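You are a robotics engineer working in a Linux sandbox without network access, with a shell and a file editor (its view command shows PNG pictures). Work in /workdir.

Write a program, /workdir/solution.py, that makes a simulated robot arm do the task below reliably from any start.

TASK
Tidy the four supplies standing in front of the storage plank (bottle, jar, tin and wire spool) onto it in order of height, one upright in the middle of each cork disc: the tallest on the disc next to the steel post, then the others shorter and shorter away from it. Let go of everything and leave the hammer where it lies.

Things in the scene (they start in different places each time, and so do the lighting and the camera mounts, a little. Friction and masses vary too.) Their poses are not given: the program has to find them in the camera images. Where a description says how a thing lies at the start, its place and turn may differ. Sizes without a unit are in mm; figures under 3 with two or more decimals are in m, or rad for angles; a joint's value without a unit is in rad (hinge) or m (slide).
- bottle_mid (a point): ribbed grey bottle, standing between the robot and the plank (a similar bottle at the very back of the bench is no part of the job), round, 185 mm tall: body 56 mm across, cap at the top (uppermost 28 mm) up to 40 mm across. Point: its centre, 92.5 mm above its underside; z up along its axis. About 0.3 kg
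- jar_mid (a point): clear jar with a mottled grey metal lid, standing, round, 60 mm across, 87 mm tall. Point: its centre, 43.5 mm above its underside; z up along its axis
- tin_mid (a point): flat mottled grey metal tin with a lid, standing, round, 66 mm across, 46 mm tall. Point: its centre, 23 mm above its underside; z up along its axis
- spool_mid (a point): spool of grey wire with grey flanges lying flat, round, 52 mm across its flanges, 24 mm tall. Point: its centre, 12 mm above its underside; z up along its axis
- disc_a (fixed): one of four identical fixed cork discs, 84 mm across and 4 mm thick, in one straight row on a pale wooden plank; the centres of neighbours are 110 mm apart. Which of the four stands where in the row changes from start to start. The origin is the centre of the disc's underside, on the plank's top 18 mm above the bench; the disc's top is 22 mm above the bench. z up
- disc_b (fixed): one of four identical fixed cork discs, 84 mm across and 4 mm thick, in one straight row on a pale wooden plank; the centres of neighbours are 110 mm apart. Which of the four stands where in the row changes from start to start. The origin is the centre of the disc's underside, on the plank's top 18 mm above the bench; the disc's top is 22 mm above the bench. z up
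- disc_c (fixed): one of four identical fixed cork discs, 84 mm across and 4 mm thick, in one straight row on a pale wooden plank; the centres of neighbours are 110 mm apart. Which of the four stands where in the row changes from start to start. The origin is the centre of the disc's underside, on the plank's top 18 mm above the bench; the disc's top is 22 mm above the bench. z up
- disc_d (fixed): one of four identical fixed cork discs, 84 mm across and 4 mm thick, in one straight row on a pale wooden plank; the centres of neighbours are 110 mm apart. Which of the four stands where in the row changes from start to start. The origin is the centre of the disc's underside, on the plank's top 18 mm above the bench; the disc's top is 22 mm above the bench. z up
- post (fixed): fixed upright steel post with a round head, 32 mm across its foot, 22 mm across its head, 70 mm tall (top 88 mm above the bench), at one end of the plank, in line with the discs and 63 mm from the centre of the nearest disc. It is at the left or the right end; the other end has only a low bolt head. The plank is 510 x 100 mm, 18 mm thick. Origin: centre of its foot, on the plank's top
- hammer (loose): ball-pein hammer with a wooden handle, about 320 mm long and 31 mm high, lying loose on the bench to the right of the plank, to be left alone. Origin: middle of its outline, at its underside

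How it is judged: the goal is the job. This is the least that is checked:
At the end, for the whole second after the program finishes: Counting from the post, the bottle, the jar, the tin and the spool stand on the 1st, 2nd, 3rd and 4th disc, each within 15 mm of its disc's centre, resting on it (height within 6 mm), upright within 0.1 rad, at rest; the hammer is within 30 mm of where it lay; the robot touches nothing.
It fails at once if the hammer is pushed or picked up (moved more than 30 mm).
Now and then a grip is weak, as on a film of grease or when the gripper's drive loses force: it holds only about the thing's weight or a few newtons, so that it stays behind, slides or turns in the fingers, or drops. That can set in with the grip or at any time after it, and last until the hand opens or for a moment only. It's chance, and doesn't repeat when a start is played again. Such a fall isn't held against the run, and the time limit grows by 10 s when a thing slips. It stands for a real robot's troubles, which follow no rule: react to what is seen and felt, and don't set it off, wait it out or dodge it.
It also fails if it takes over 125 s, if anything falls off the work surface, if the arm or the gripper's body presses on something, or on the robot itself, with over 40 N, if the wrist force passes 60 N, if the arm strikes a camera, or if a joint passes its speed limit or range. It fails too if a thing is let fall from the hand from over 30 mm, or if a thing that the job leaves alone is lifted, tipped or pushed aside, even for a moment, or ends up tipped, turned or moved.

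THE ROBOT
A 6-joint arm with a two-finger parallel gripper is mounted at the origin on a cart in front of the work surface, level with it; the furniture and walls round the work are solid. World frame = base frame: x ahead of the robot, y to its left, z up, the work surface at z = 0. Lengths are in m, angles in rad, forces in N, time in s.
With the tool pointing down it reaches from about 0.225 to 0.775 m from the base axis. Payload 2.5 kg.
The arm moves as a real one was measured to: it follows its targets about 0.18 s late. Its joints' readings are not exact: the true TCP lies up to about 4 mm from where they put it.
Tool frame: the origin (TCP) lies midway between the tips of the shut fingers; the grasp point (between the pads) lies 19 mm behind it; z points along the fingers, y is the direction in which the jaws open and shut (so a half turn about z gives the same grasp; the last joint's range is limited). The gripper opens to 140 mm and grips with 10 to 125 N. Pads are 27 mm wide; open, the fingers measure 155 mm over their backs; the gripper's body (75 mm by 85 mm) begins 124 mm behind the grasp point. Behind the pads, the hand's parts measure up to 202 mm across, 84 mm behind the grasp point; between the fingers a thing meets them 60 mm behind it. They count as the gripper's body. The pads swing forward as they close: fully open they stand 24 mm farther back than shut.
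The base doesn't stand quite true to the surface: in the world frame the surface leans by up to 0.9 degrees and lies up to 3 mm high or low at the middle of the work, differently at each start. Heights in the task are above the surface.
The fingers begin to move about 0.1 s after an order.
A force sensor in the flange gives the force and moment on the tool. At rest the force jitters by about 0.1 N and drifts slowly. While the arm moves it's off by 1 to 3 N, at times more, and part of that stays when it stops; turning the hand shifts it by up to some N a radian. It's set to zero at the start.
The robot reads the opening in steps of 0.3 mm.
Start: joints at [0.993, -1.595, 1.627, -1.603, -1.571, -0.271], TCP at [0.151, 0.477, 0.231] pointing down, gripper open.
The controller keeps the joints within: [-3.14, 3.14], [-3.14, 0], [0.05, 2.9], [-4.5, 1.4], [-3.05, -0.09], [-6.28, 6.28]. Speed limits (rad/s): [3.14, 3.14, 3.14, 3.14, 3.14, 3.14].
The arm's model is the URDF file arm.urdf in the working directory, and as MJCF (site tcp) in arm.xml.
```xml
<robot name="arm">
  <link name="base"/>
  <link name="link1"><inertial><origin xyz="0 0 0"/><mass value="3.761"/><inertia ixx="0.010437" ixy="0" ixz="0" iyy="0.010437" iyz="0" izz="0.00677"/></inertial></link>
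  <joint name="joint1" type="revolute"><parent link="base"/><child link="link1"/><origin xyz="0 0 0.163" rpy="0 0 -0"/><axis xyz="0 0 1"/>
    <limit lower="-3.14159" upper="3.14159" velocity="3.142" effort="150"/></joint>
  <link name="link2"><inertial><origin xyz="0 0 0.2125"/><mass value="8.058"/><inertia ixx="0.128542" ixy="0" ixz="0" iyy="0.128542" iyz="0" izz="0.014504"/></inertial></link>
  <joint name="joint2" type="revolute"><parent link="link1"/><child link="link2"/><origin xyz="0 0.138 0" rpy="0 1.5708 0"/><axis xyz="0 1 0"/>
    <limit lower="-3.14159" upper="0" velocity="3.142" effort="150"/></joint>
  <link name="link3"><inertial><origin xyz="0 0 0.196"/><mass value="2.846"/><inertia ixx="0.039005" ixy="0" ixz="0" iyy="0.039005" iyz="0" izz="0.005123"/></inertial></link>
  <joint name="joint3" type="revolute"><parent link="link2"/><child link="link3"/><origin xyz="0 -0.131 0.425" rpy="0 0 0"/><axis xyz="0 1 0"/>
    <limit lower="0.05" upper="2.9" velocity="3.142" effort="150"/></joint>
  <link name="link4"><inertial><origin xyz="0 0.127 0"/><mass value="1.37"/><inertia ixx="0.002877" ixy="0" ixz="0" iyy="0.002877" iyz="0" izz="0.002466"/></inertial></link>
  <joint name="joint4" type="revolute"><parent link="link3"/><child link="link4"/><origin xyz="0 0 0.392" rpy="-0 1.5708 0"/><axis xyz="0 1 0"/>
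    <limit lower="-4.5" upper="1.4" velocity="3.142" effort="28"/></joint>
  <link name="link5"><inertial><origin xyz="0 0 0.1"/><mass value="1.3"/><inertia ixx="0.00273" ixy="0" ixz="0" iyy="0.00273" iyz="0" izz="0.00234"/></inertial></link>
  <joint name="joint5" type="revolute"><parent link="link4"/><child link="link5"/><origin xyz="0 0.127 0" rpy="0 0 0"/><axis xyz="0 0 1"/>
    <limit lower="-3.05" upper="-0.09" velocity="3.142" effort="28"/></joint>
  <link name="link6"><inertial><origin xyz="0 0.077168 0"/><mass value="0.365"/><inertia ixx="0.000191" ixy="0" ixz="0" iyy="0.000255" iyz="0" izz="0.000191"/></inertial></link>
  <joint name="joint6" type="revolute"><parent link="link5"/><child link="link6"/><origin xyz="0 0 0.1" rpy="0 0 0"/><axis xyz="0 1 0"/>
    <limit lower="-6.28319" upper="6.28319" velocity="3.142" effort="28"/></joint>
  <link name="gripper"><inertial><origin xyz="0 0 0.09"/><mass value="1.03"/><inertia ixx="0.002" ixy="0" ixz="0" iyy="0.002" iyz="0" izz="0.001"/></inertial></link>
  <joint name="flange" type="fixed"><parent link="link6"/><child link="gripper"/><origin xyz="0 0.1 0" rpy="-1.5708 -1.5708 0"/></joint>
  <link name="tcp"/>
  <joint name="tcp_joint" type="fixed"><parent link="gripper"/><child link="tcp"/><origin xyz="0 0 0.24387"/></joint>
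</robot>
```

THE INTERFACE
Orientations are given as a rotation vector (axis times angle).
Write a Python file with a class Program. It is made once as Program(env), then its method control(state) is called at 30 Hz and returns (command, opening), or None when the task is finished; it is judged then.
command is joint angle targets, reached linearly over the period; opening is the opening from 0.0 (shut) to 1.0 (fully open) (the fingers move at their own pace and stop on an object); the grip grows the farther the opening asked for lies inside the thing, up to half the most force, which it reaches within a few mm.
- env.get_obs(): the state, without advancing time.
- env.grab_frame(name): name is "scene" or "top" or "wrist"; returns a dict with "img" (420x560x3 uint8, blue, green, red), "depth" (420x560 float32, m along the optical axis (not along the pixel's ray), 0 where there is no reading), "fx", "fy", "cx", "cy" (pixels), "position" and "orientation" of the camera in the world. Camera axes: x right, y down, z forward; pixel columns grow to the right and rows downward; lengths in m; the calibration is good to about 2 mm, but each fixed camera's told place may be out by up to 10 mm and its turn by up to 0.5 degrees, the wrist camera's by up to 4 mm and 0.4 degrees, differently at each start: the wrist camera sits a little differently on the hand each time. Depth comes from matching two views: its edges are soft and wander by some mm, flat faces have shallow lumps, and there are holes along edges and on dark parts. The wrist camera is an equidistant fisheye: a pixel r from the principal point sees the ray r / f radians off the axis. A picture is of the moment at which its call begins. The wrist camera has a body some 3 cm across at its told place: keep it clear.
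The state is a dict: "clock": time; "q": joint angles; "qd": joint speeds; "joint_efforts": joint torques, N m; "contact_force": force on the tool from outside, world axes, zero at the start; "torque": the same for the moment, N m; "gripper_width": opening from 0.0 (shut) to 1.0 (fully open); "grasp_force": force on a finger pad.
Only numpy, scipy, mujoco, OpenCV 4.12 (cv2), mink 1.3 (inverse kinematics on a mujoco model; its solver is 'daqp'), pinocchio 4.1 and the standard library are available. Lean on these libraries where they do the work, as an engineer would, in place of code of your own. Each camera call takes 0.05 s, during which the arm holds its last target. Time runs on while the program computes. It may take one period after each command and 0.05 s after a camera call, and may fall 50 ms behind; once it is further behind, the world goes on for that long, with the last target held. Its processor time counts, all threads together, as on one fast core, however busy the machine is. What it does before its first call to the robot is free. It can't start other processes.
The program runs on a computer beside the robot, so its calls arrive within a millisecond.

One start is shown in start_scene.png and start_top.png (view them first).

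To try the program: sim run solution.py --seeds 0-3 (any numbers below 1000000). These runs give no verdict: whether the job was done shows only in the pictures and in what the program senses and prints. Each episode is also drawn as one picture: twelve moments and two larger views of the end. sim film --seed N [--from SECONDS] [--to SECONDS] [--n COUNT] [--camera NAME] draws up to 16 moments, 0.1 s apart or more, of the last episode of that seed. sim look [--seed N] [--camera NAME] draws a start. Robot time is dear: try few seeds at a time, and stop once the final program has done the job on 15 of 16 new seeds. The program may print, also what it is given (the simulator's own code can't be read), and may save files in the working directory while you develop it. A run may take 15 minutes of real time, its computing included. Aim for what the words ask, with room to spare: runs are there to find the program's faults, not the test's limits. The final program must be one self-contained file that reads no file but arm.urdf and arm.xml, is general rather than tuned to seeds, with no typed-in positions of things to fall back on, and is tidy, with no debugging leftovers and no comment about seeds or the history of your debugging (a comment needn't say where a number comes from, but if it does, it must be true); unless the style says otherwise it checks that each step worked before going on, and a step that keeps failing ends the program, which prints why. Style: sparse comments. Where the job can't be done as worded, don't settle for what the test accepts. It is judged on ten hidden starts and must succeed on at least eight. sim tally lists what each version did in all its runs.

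View /workdir/start_scene.png

View /workdir/start_top.png

```bash
cd /workdir; ls -la; cat arm.xml; sim --help; sim run --help; sim look --help; sim film --help; nproc
```

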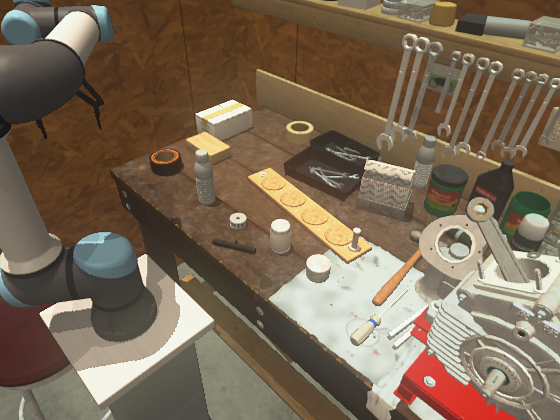

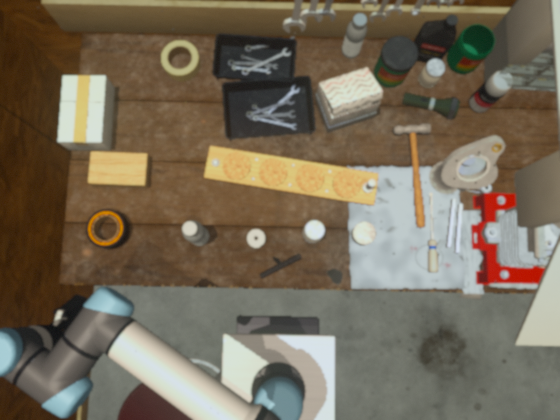

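```text
total 676
drwxr-xr-x  3 agent agent   4096 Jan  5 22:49 .
drwxr-xr-x 23 root  root    4096 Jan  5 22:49 ..
-rw-r--r--  1 agent agent   2854 Jan  1  1970 arm.urdf
-rw-r--r--  1 agent agent   1910 Jan  1  1970 arm.xml
drwxr-xr-x  2 agent agent   4096 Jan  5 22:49 pics
-rw-r--r--  1 agent agent 366352 Jan  1  1970 start_scene.png
-rw-r--r--  1 agent agent 300653 Jan  1  1970 start_top.png
<mujoco model="arm">
  <compiler angle="radian" eulerseq="XYZ"/>
  <worldbody>
    <body name="link1" pos="0 0 0.163" euler="0 0 -0">
      <joint name="joint1" axis="0 0 1" range="-3.14159 3.14159" armature="2.92"/>
      <inertial pos="0 0 0" mass="3.761" fullinertia="0.010437 0.010437 0.00677 0 0 0"/>
      <body name="link2" pos="0 0.138 0" euler="0 1.5708 0">
        <joint name="joint2" axis="0 1 0" range="-3.14159 0" armature="2.93"/>
        <inertial pos="0 0 0.2125" mass="8.058" fullinertia="0.128542 0.128542 0.014504 0 0 0"/>
        <body name="link3" pos="0 -0.131 0.425" euler="0 0 0">
          <joint name="joint3" axis="0 1 0" range="0.05 2.9" armature="2.59"/>
          <inertial pos="0 0 0.196" mass="2.846" fullinertia="0.039005 0.039005 0.005123 0 0 0"/>
          <body name="link4" pos="0 0 0.392" euler="-0 1.5708 0">
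            <joint name="joint4" axis="0 1 0" range="-4.5 1.4" armature="0.304"/>
            <inertial pos="0 0.127 0" mass="1.37" fullinertia="0.002877 0.002877 0.002466 0 0 0"/>
            <body name="link5" pos="0 0.127 0" euler="0 0 0">
              <joint name="joint5" axis="0 0 1" range="-3.05 -0.09" armature="0.299"/>
              <inertial pos="0 0 0.1" mass="1.3" fullinertia="0.00273 0.00273 0.00234 0 0 0"/>
              <body name="link6" pos="0 0 0.1" euler="0 0 0">
                <joint name="joint6" axis="0 1 0" range="-6.28319 6.28319" armature="0.292"/>
                <inertial pos="0 0.077168 0" mass="0.365" fullinertia="0.000191 0.000255 0.000191 0 0 0"/>
                <body name="gripper" pos="0 0.1 0" euler="-1.5708 -1.5708 0">
                  <inertial pos="0 0 0.090" mass="1.03" diaginertia="0.002 0.002 0.001"/>
                  <site name="tcp" pos="0 0 0.24387"/>
                </body>
              </body>
            </body>
          </body>
        </body>
      </body>
    </body>
  </worldbody>
</mujoco>usage: sim [-h] {run,look,film,tally} ...

positional arguments:
  {run,look,film,tally}

options:
  -h, --help            show this help message and exit
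usage: sim run [-h] [--seeds SEEDS] [--film] program

positional arguments:
  program

options:
  -h, --help     show this help message and exit
  --seeds SEEDS
  --film
usage: sim look [-h] [--seed SEED] [--camera CAMERA]

options:
  -h, --help       show this help message and exit
  --seed SEED
  --camera CAMERA
usage: sim film [-h] [--seed SEED] [--from START] [--to STOP] [--n N]
                [--camera CAMERA]

options:
  -h, --help       show this help message and exit
  --seed SEED
  --from START
  --to STOP
  --n N
  --camera CAMERA
4
```

```bash
cd /workdir; for s in 1 2 3 4 5 6; do sim look --seed $s --camera top; done; sim look --seed 1 --camera wrist; ls pics; which python python3; python3 -c "import cv2,mujoco,mink,scipy,matplotlib;print('ok')"
```

```text
picture: /workdir/pics/look_1.png
picture: /workdir/pics/look_2.png
picture: /workdir/pics/look_3.png
picture: /workdir/pics/look_4.png
picture: /workdir/pics/look_5.png
picture: /workdir/pics/look_6.png
picture: /workdir/pics/look_7.png
look_1.png
look_2.png
look_3.png
look_4.png
look_5.png
look_6.png
look_7.png
/bin/python
/bin/python3
Traceback (most recent call last):
  File "<string>", line 1, in <module>
    import cv2,mujoco,mink,scipy,matplotlib;print('ok')
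    ^^^^^^^^^^^^^^^^^^^^^^^^^^^^^^^^^^^^^^^
ModuleNotFoundError: No module named 'matplotlib'
```

```bash
cd /workdir; python3 -c "
import cv2,numpy as np
im=[cv2.imread(f'pics/look_{i}.png') for i in range(1,8)]
print([i.shape for i in im])
cv2.imwrite('/tmp/a.png',np.vstack([np.hstack(im[:3]),np.hstack(im[3:6])]))"
```

View /tmp/a.png

View /workdir/pics/look_7.png

```text
[(420, 560, 3), (420, 560, 3), (420, 560, 3), (420, 560, 3), (420, 560, 3), (420, 560, 3), (420, 560, 3)]
```

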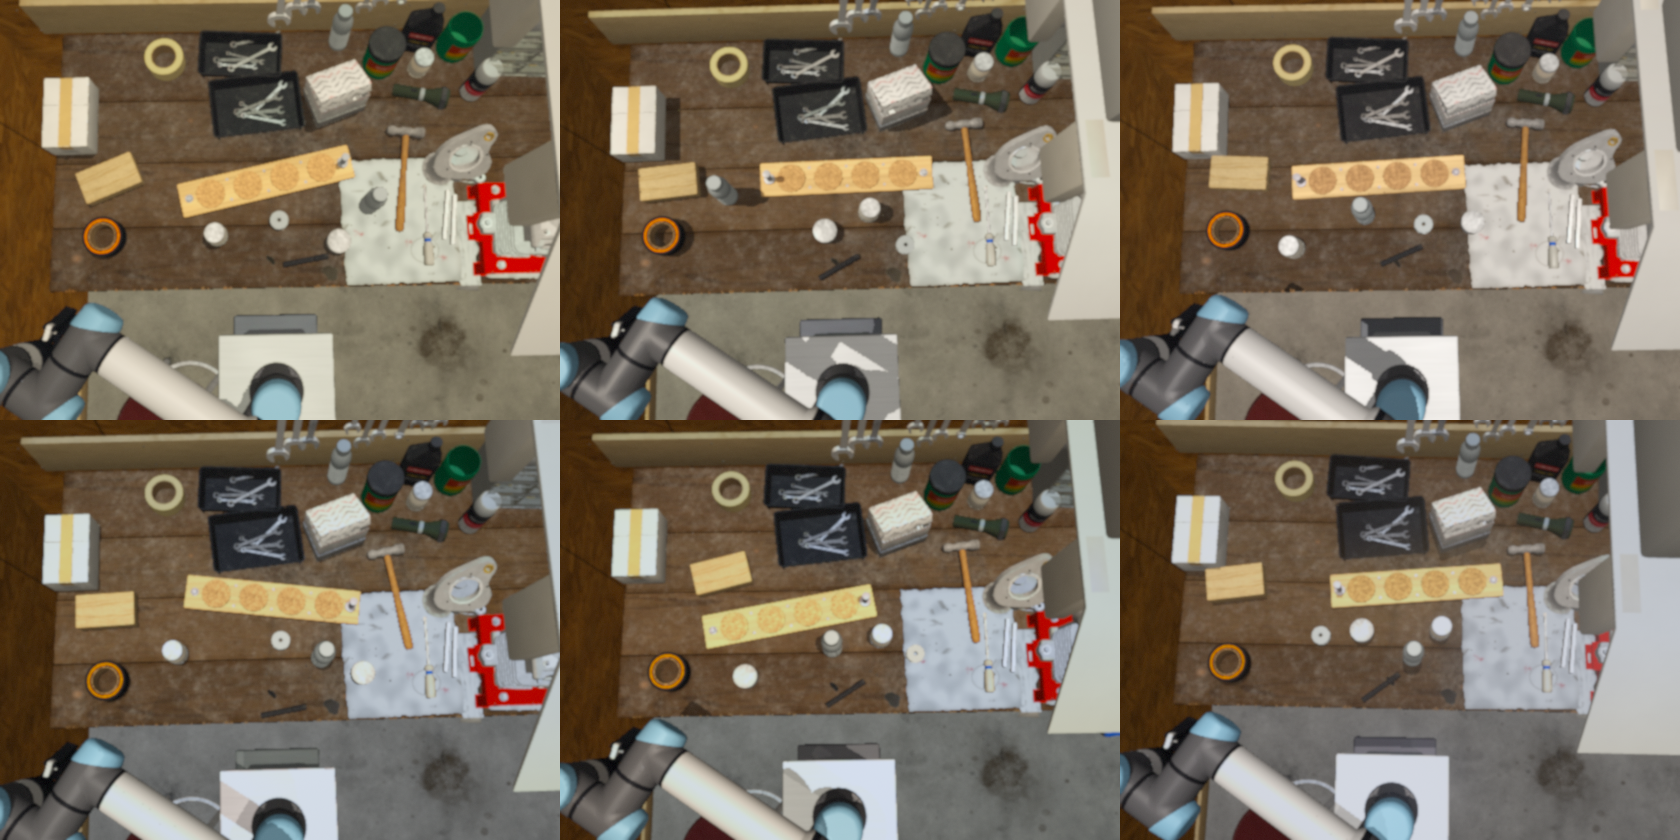

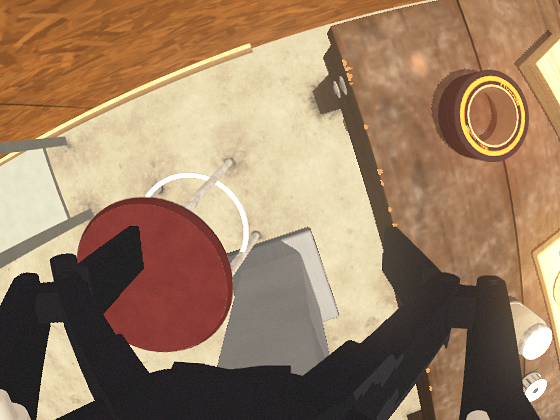

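```bash
cd /workdir; mkdir -p dev; cat > dev/probe0.py <<'E'
import pickle,time,numpy as np
class Program:
    def __init__(s,env): s.env=env
    def control(s,st):
        d={n:s.env.grab_frame(n) for n in ('scene','top','wrist')}
        d['top2']=s.env.grab_frame('top')
        d['st']=st
        for n in ('scene','top','wrist'): print(n,{k:v for k,v in d[n].items() if k not in('img','depth')})
        print(st)
        pickle.dump(d,open('dev/p0.pkl','wb'))
        return None
E
sim run dev/probe0.py --seeds 1; ls . dev pics
```

```text
seed 1: ran (1.5 s)
  peaks (forces smoothed over 0.04 s; joint_speed as a share of its limit): {'wrist_N': 0.03, 'joint_speed': 0.0}
  printed:
    scene {'fx': 416.7216242601049, 'fy': 416.7216242601049, 'cx': 275.64577924451726, 'cy': 205.75999603195896, 'position': array([-0.16616157, -0.71260016,  0.84911681]), 'orientation': array([-2.09020648,  0.86019368, -0.4062338 ])}
    top {'fx': 518.4438653344617, 'fy': 518.4438653344617, 'cx': 277.966221685944, 'cy': 212.19784346821356, 'position': array([0.28722205, 0.00509259, 1.4880404 ]), 'orientation': array([-2.13268162,  2.17328483, -0.14798883])}
    wrist {'fx': 377.24250332078805, 'fy': 377.24250332078805, 'cx': 284.68978581160917, 'cy': 199.94857611326287, 'position': array([0.18225582, 0.53804632, 0.45531165]), 'orientation': array([ 2.89996165, -0.44673265, -0.04788464])}
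    {'clock': 0.0, 'q': array([ 0.9927  , -1.5945  ,  1.6272  , -1.6035  , -1.5708  , -0.271296]), 'qd': array([-0.00031319,  0.00021199, -0.00106812, -0.00026053,  0.00133098,
            0.00097583]), 'joint_efforts': array([-3.53162926e-01, -2.23865744e+01, -2.37423278e+01, -2.67167902e+00,
           -1.25824086e-02,  3.82532284e-03]), 'contact_force': array([0., 0., 0.]), 'torque': array([0.00808133, 0.00538724, 0.00304513]), 'grasp_force': 0.0, 'gripper_width': 0.9998214285714286}
1 run
.:
arm.urdf
arm.xml
dev
pics
start_scene.png
start_top.png

dev:
p0.pkl
probe0.py

pics:
look_1.png
look_2.png
look_3.png
look_4.png
look_5.png
look_6.png
look_7.png
```

```bash
cd /workdir; cat > dev/u.py <<'E'
import pickle,numpy as np,cv2,mujoco
from scipy.spatial.transform import Rotation as Rot
np.set_printoptions(precision=4,suppress=True,linewidth=160)
m=mujoco.MjModel.from_xml_path('/workdir/arm.xml');dd=mujoco.MjData(m)
def fk(q):
    dd.qpos[:]=q;mujoco.mj_kinematics(m,dd);return dd.site_xpos[0].copy(),dd.site_xmat[0].reshape(3,3).copy()
def cloud(f,fish=False):
    v,u=np.mgrid[:420,:560];x=(u-f['cx'])/f['fx'];y=(v-f['cy'])/f['fy']
    if fish:
        r=np.hypot(x,y)+1e-9;k=np.tan(r)/r;x=x*k;y=y*k
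    z=f['depth'].astype(float);z[z<=0]=np.nan
    return np.stack([x*z,y*z,z],-1)@Rot.from_rotvec(f['orientation']).as_matrix().T+f['position']
def col(z,lo,hi):
    c=cv2.applyColorMap(np.uint8(np.clip(np.nan_to_num((z-lo)/(hi-lo)),0,1)*255),cv2.COLORMAP_TURBO);c[np.isnan(z)]=0;return c
E
cd dev; python3 -c "
from u import *
d=pickle.load(open('p0.pkl','rb'))
p,R=fk(d['st']['q']);print(p,R)
w=d['wrist'];print(R.T@(w['position']-p),R.T@Rot.from_rotvec(w['orientation']).as_matrix())
cv2.imwrite('/tmp/a.png',np.hstack([np.vstack([d[n]['img'],col(cloud(d[n],n=='wrist')[...,2],-.02,.2)]) for n in ('scene','top','wrist')]))
print(np.nanstd((cloud(d['top'])-cloud(d['top2']))[240:270,130:200,2]),np.nanstd(cloud(d['top'])[240:270,130:200,2]))
"
```

View /tmp/a.png

```text
[0.151  0.4767 0.2312] [[ 0.302   0.9533  0.    ]
 [ 0.9533 -0.302  -0.    ]
 [-0.      0.     -1.    ]]
[ 0.068   0.0113 -0.2241] [[ 0.001  -0.9781 -0.208 ]
 [ 1.      0.0011 -0.0004]
 [ 0.0006 -0.208   0.9781]]
0.0047379910661633435 0.003680086458856249
```

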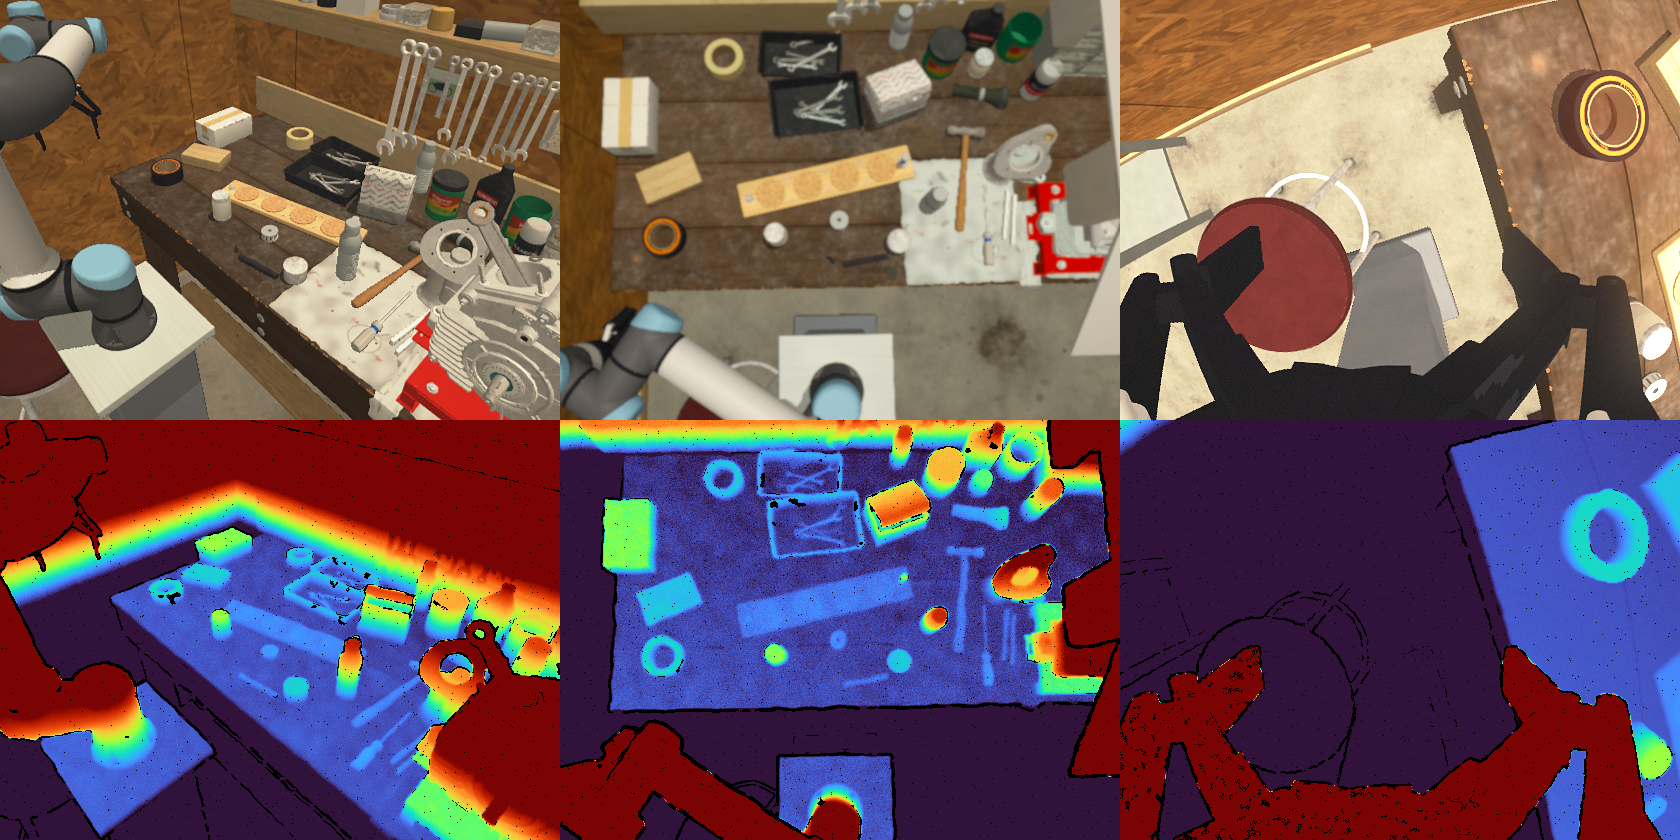

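```bash
cd /workdir/dev; python3 -c "
from u import *
d=pickle.load(open('p0.pkl','rb'))
P=np.vstack([cloud(d[n]).reshape(-1,3) for n in ('scene','top')]);P=P[np.isfinite(P[:,2])]
ys=np.arange(.7,-.9,-.1);print('    ',' '.join('%5.1f'%(y) for y in ys))
for x in np.arange(1.2,-.1,-.1):
  print('%4.1f'%x,' '.join('%5.2f'%P[(abs(P[:,0]-x)<.05)&(abs(P[:,1]-y)<.05),2].max(initial=-.9) for y in ys))
"
cd ..; cat > dev/probe1.py <<'E'
import pickle,time,numpy as np,mujoco,mink
from scipy.spatial.transform import Rotation as Rot
def down(y): return Rot.from_euler('xz',[np.pi,y]).as_matrix()
class Program:
    def __init__(s,env):
        s.env=env;s.m=mujoco.MjModel.from_xml_path('arm.xml');s.c=mink.Configuration(s.m)
        s.t=mink.FrameTask('tcp','site',1,1);s.q=env.get_obs()['q'];s.g=s.run()
        s.c.update(s.q);T=s.c.get_transform_frame_to_world('tcp','site');R=T.rotation().as_matrix();s.p=np.r_[T.translation(),np.arctan2(R[1,0],R[0,0])]
    def go(s,p,T):
        p=np.array(p);n=int(T*30);t0=time.process_time()
        for i in range(1,n+1):
            u=i/n;u=u**3*(10-15*u+6*u*u);x=s.p+(p-s.p)*u
            s.t.set_target(mink.SE3.from_rotation_and_translation(mink.SO3.from_matrix(down(x[3])),x[:3]))
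            for k in range(3): s.c.integrate_inplace(mink.solve_ik(s.c,[s.t],1,'daqp',1e-8),1)
            yield s.c.q.copy(),1.
        s.p=p;print((time.process_time()-t0)/n)
        for i in range(15): yield s.c.q.copy(),1.
    def run(s):
        d={'top':[s.env.grab_frame('top') for i in range(3)],'scene':s.env.grab_frame('scene'),'w':[]}
        for p,T in [((.52,0,.33,0),2.5),((.43,.18,.23,0),1),((.43,-.18,.23,0),1.5),((.62,0,.33,np.pi),2.6)]:
            yield from s.go(p,T)
            d['w'].append((s.st,s.env.grab_frame('wrist')));print(s.st['q']-s.c.q,s.st['contact_force'])
        pickle.dump(d,open('dev/p1_%d.pkl'%time.time(),'wb'))
    def control(s,st):
        s.st=st;return next(s.g,None)
E
time sim run dev/probe1.py --seeds 1-2; ls dev pics
```

```text
       0.7   0.6   0.5   0.4   0.3   0.2   0.1   0.0  -0.1  -0.2  -0.3  -0.4  -0.5  -0.6  -0.7  -0.8
 1.2 -0.90 -0.90 -0.90 -0.90 -0.90 -0.90 -0.90 -0.90 -0.90 -0.90 -0.90 -0.90 -0.90 -0.90 -0.90 -0.90
 1.1  0.47  0.48  0.47  0.47  0.47  0.47  0.56  0.57  0.58  0.60  0.61  0.62  0.47  0.22 -0.90 -0.90
 1.0  0.48  0.51  0.52  0.53  0.54  0.56  0.57  0.57  0.58  0.58  0.57  0.58  0.58  0.17 -0.90 -0.90
 0.9  0.08  0.09  0.52  0.53  0.53  0.53  0.53  0.53  0.53  0.53  0.53  0.52  0.53  0.29  0.26  0.09
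 0.8  0.08  0.09  0.09  0.01  0.01  0.04  0.03  0.03  0.17  0.17  0.16  0.17  0.19  0.17  0.24  0.01
 0.7  0.08  0.09  0.09  0.04  0.00  0.05  0.04  0.04  0.06  0.08  0.02  0.21  0.28  0.21  0.26  0.10
 0.6 -0.01  0.05  0.05  0.05  0.02  0.03  0.02  0.03  0.02  0.10  0.89  0.22  0.58  0.46  0.35 -0.90
 0.5 -0.01  0.04  0.05  0.05  0.03  0.09  0.08  0.03  1.15  1.04  0.91  0.83  0.53  0.41  0.38 -0.90
 0.4  0.52  0.48  0.48  0.05  0.01  0.09  0.09  0.03  1.29  1.19  0.90  0.61  0.46  0.37  0.39  0.29
 0.3  0.55  0.56  0.50  0.56  0.61  0.01  0.01  0.02  1.29  1.14  0.83  0.03  0.02  0.30  0.21 -0.23
 0.2  0.61  0.62  0.64  0.63  0.62  0.62 -0.00  0.00  1.22  1.17  0.92 -0.86 -0.86 -0.86 -0.30 -0.49
 0.1  0.46  0.59  0.63  0.63  0.62  0.62  0.63  0.63  0.02  0.01 -0.86 -0.86 -0.86 -0.86  0.18 -0.03
-0.0  0.21  0.27  0.33  0.58  0.58  0.60  0.63  0.64  0.22  0.01 -0.86 -0.86 -0.86 -0.86 -0.86 -0.14
seed 1: ran (11.3 s)
  peaks (forces smoothed over 0.04 s; joint_speed as a share of its limit): {'wrist_N': 1.51, 'joint_speed': 0.6}
  printed:
    0.0014062531999999997
    [ 1.77917584e-05 -2.26975091e-05  4.09197392e-05 -3.49558356e-06
     -7.22235458e-06 -2.18814449e-05] [-7.09414292  0.74781272 -0.02368138]
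    0.0013506426666666683
    [-1.08335613e-04  1.55352119e-05 -8.94530179e-05  8.99755062e-05
      4.67376696e-06 -1.36008817e-04] [-6.74046404  0.0943356  -0.07350957]
    0.001364915777777778
    [ 6.60481315e-05 -3.31486380e-05  3.18451008e-05  2.64428141e-06
     -6.51071932e-06  7.43748577e-05] [-6.20165827  0.70230209 -0.16513582]
    0.0013438464102564103
    [-5.47193876e-07 -1.75345944e-05  2.33444773e-05 -1.33427930e-05
     -8.68162349e-08  8.44331917e-05] [-0.42574455  9.8356119   0.38403011]
seed 2: ran (11.3 s)
  peaks (forces smoothed over 0.04 s; joint_speed as a share of its limit): {'wrist_N': 1.51, 'joint_speed': 0.6}
  printed:
    0.0014421009333333331
    [ 1.77917584e-05 -2.26975091e-05  4.09197392e-05 -3.49558356e-06
      4.77764542e-06 -9.88144490e-06] [-2.19345887 -1.33430339 -0.38044534]
    0.0012813469999999976
    [-1.08335613e-04  1.55352119e-05 -1.01453018e-04  8.99755062e-05
      4.67376696e-06 -1.36008817e-04] [-1.85431402 -1.16877899  0.54844267]
    0.0013320482000000011
    [ 6.60481315e-05 -2.11486380e-05  3.18451008e-05  2.64428141e-06
     -6.51071932e-06  8.63748577e-05] [-2.36764798 -1.30032837 -0.36278441]
    0.0013158176923076925
    [-1.25471939e-05 -1.75345944e-05  2.33444773e-05 -1.33427930e-05
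     -8.68162349e-08  8.44331917e-05] [-1.95120822  2.76920774  0.05995638]
seed 1 drawn, picture: /workdir/pics/film_3_1.png
seed 2 drawn, picture: /workdir/pics/film_3_2.png
2 run
dev:
p0.pkl
p1_1799215791.pkl
probe0.py
probe1.py
u.py

pics:
film_3_1.png
film_3_2.png
look_1.png
look_2.png
look_3.png
look_4.png
look_5.png
look_6.png
look_7.png

real	0m19.364s
user	0m0.023s
sys	0m0.005s
```

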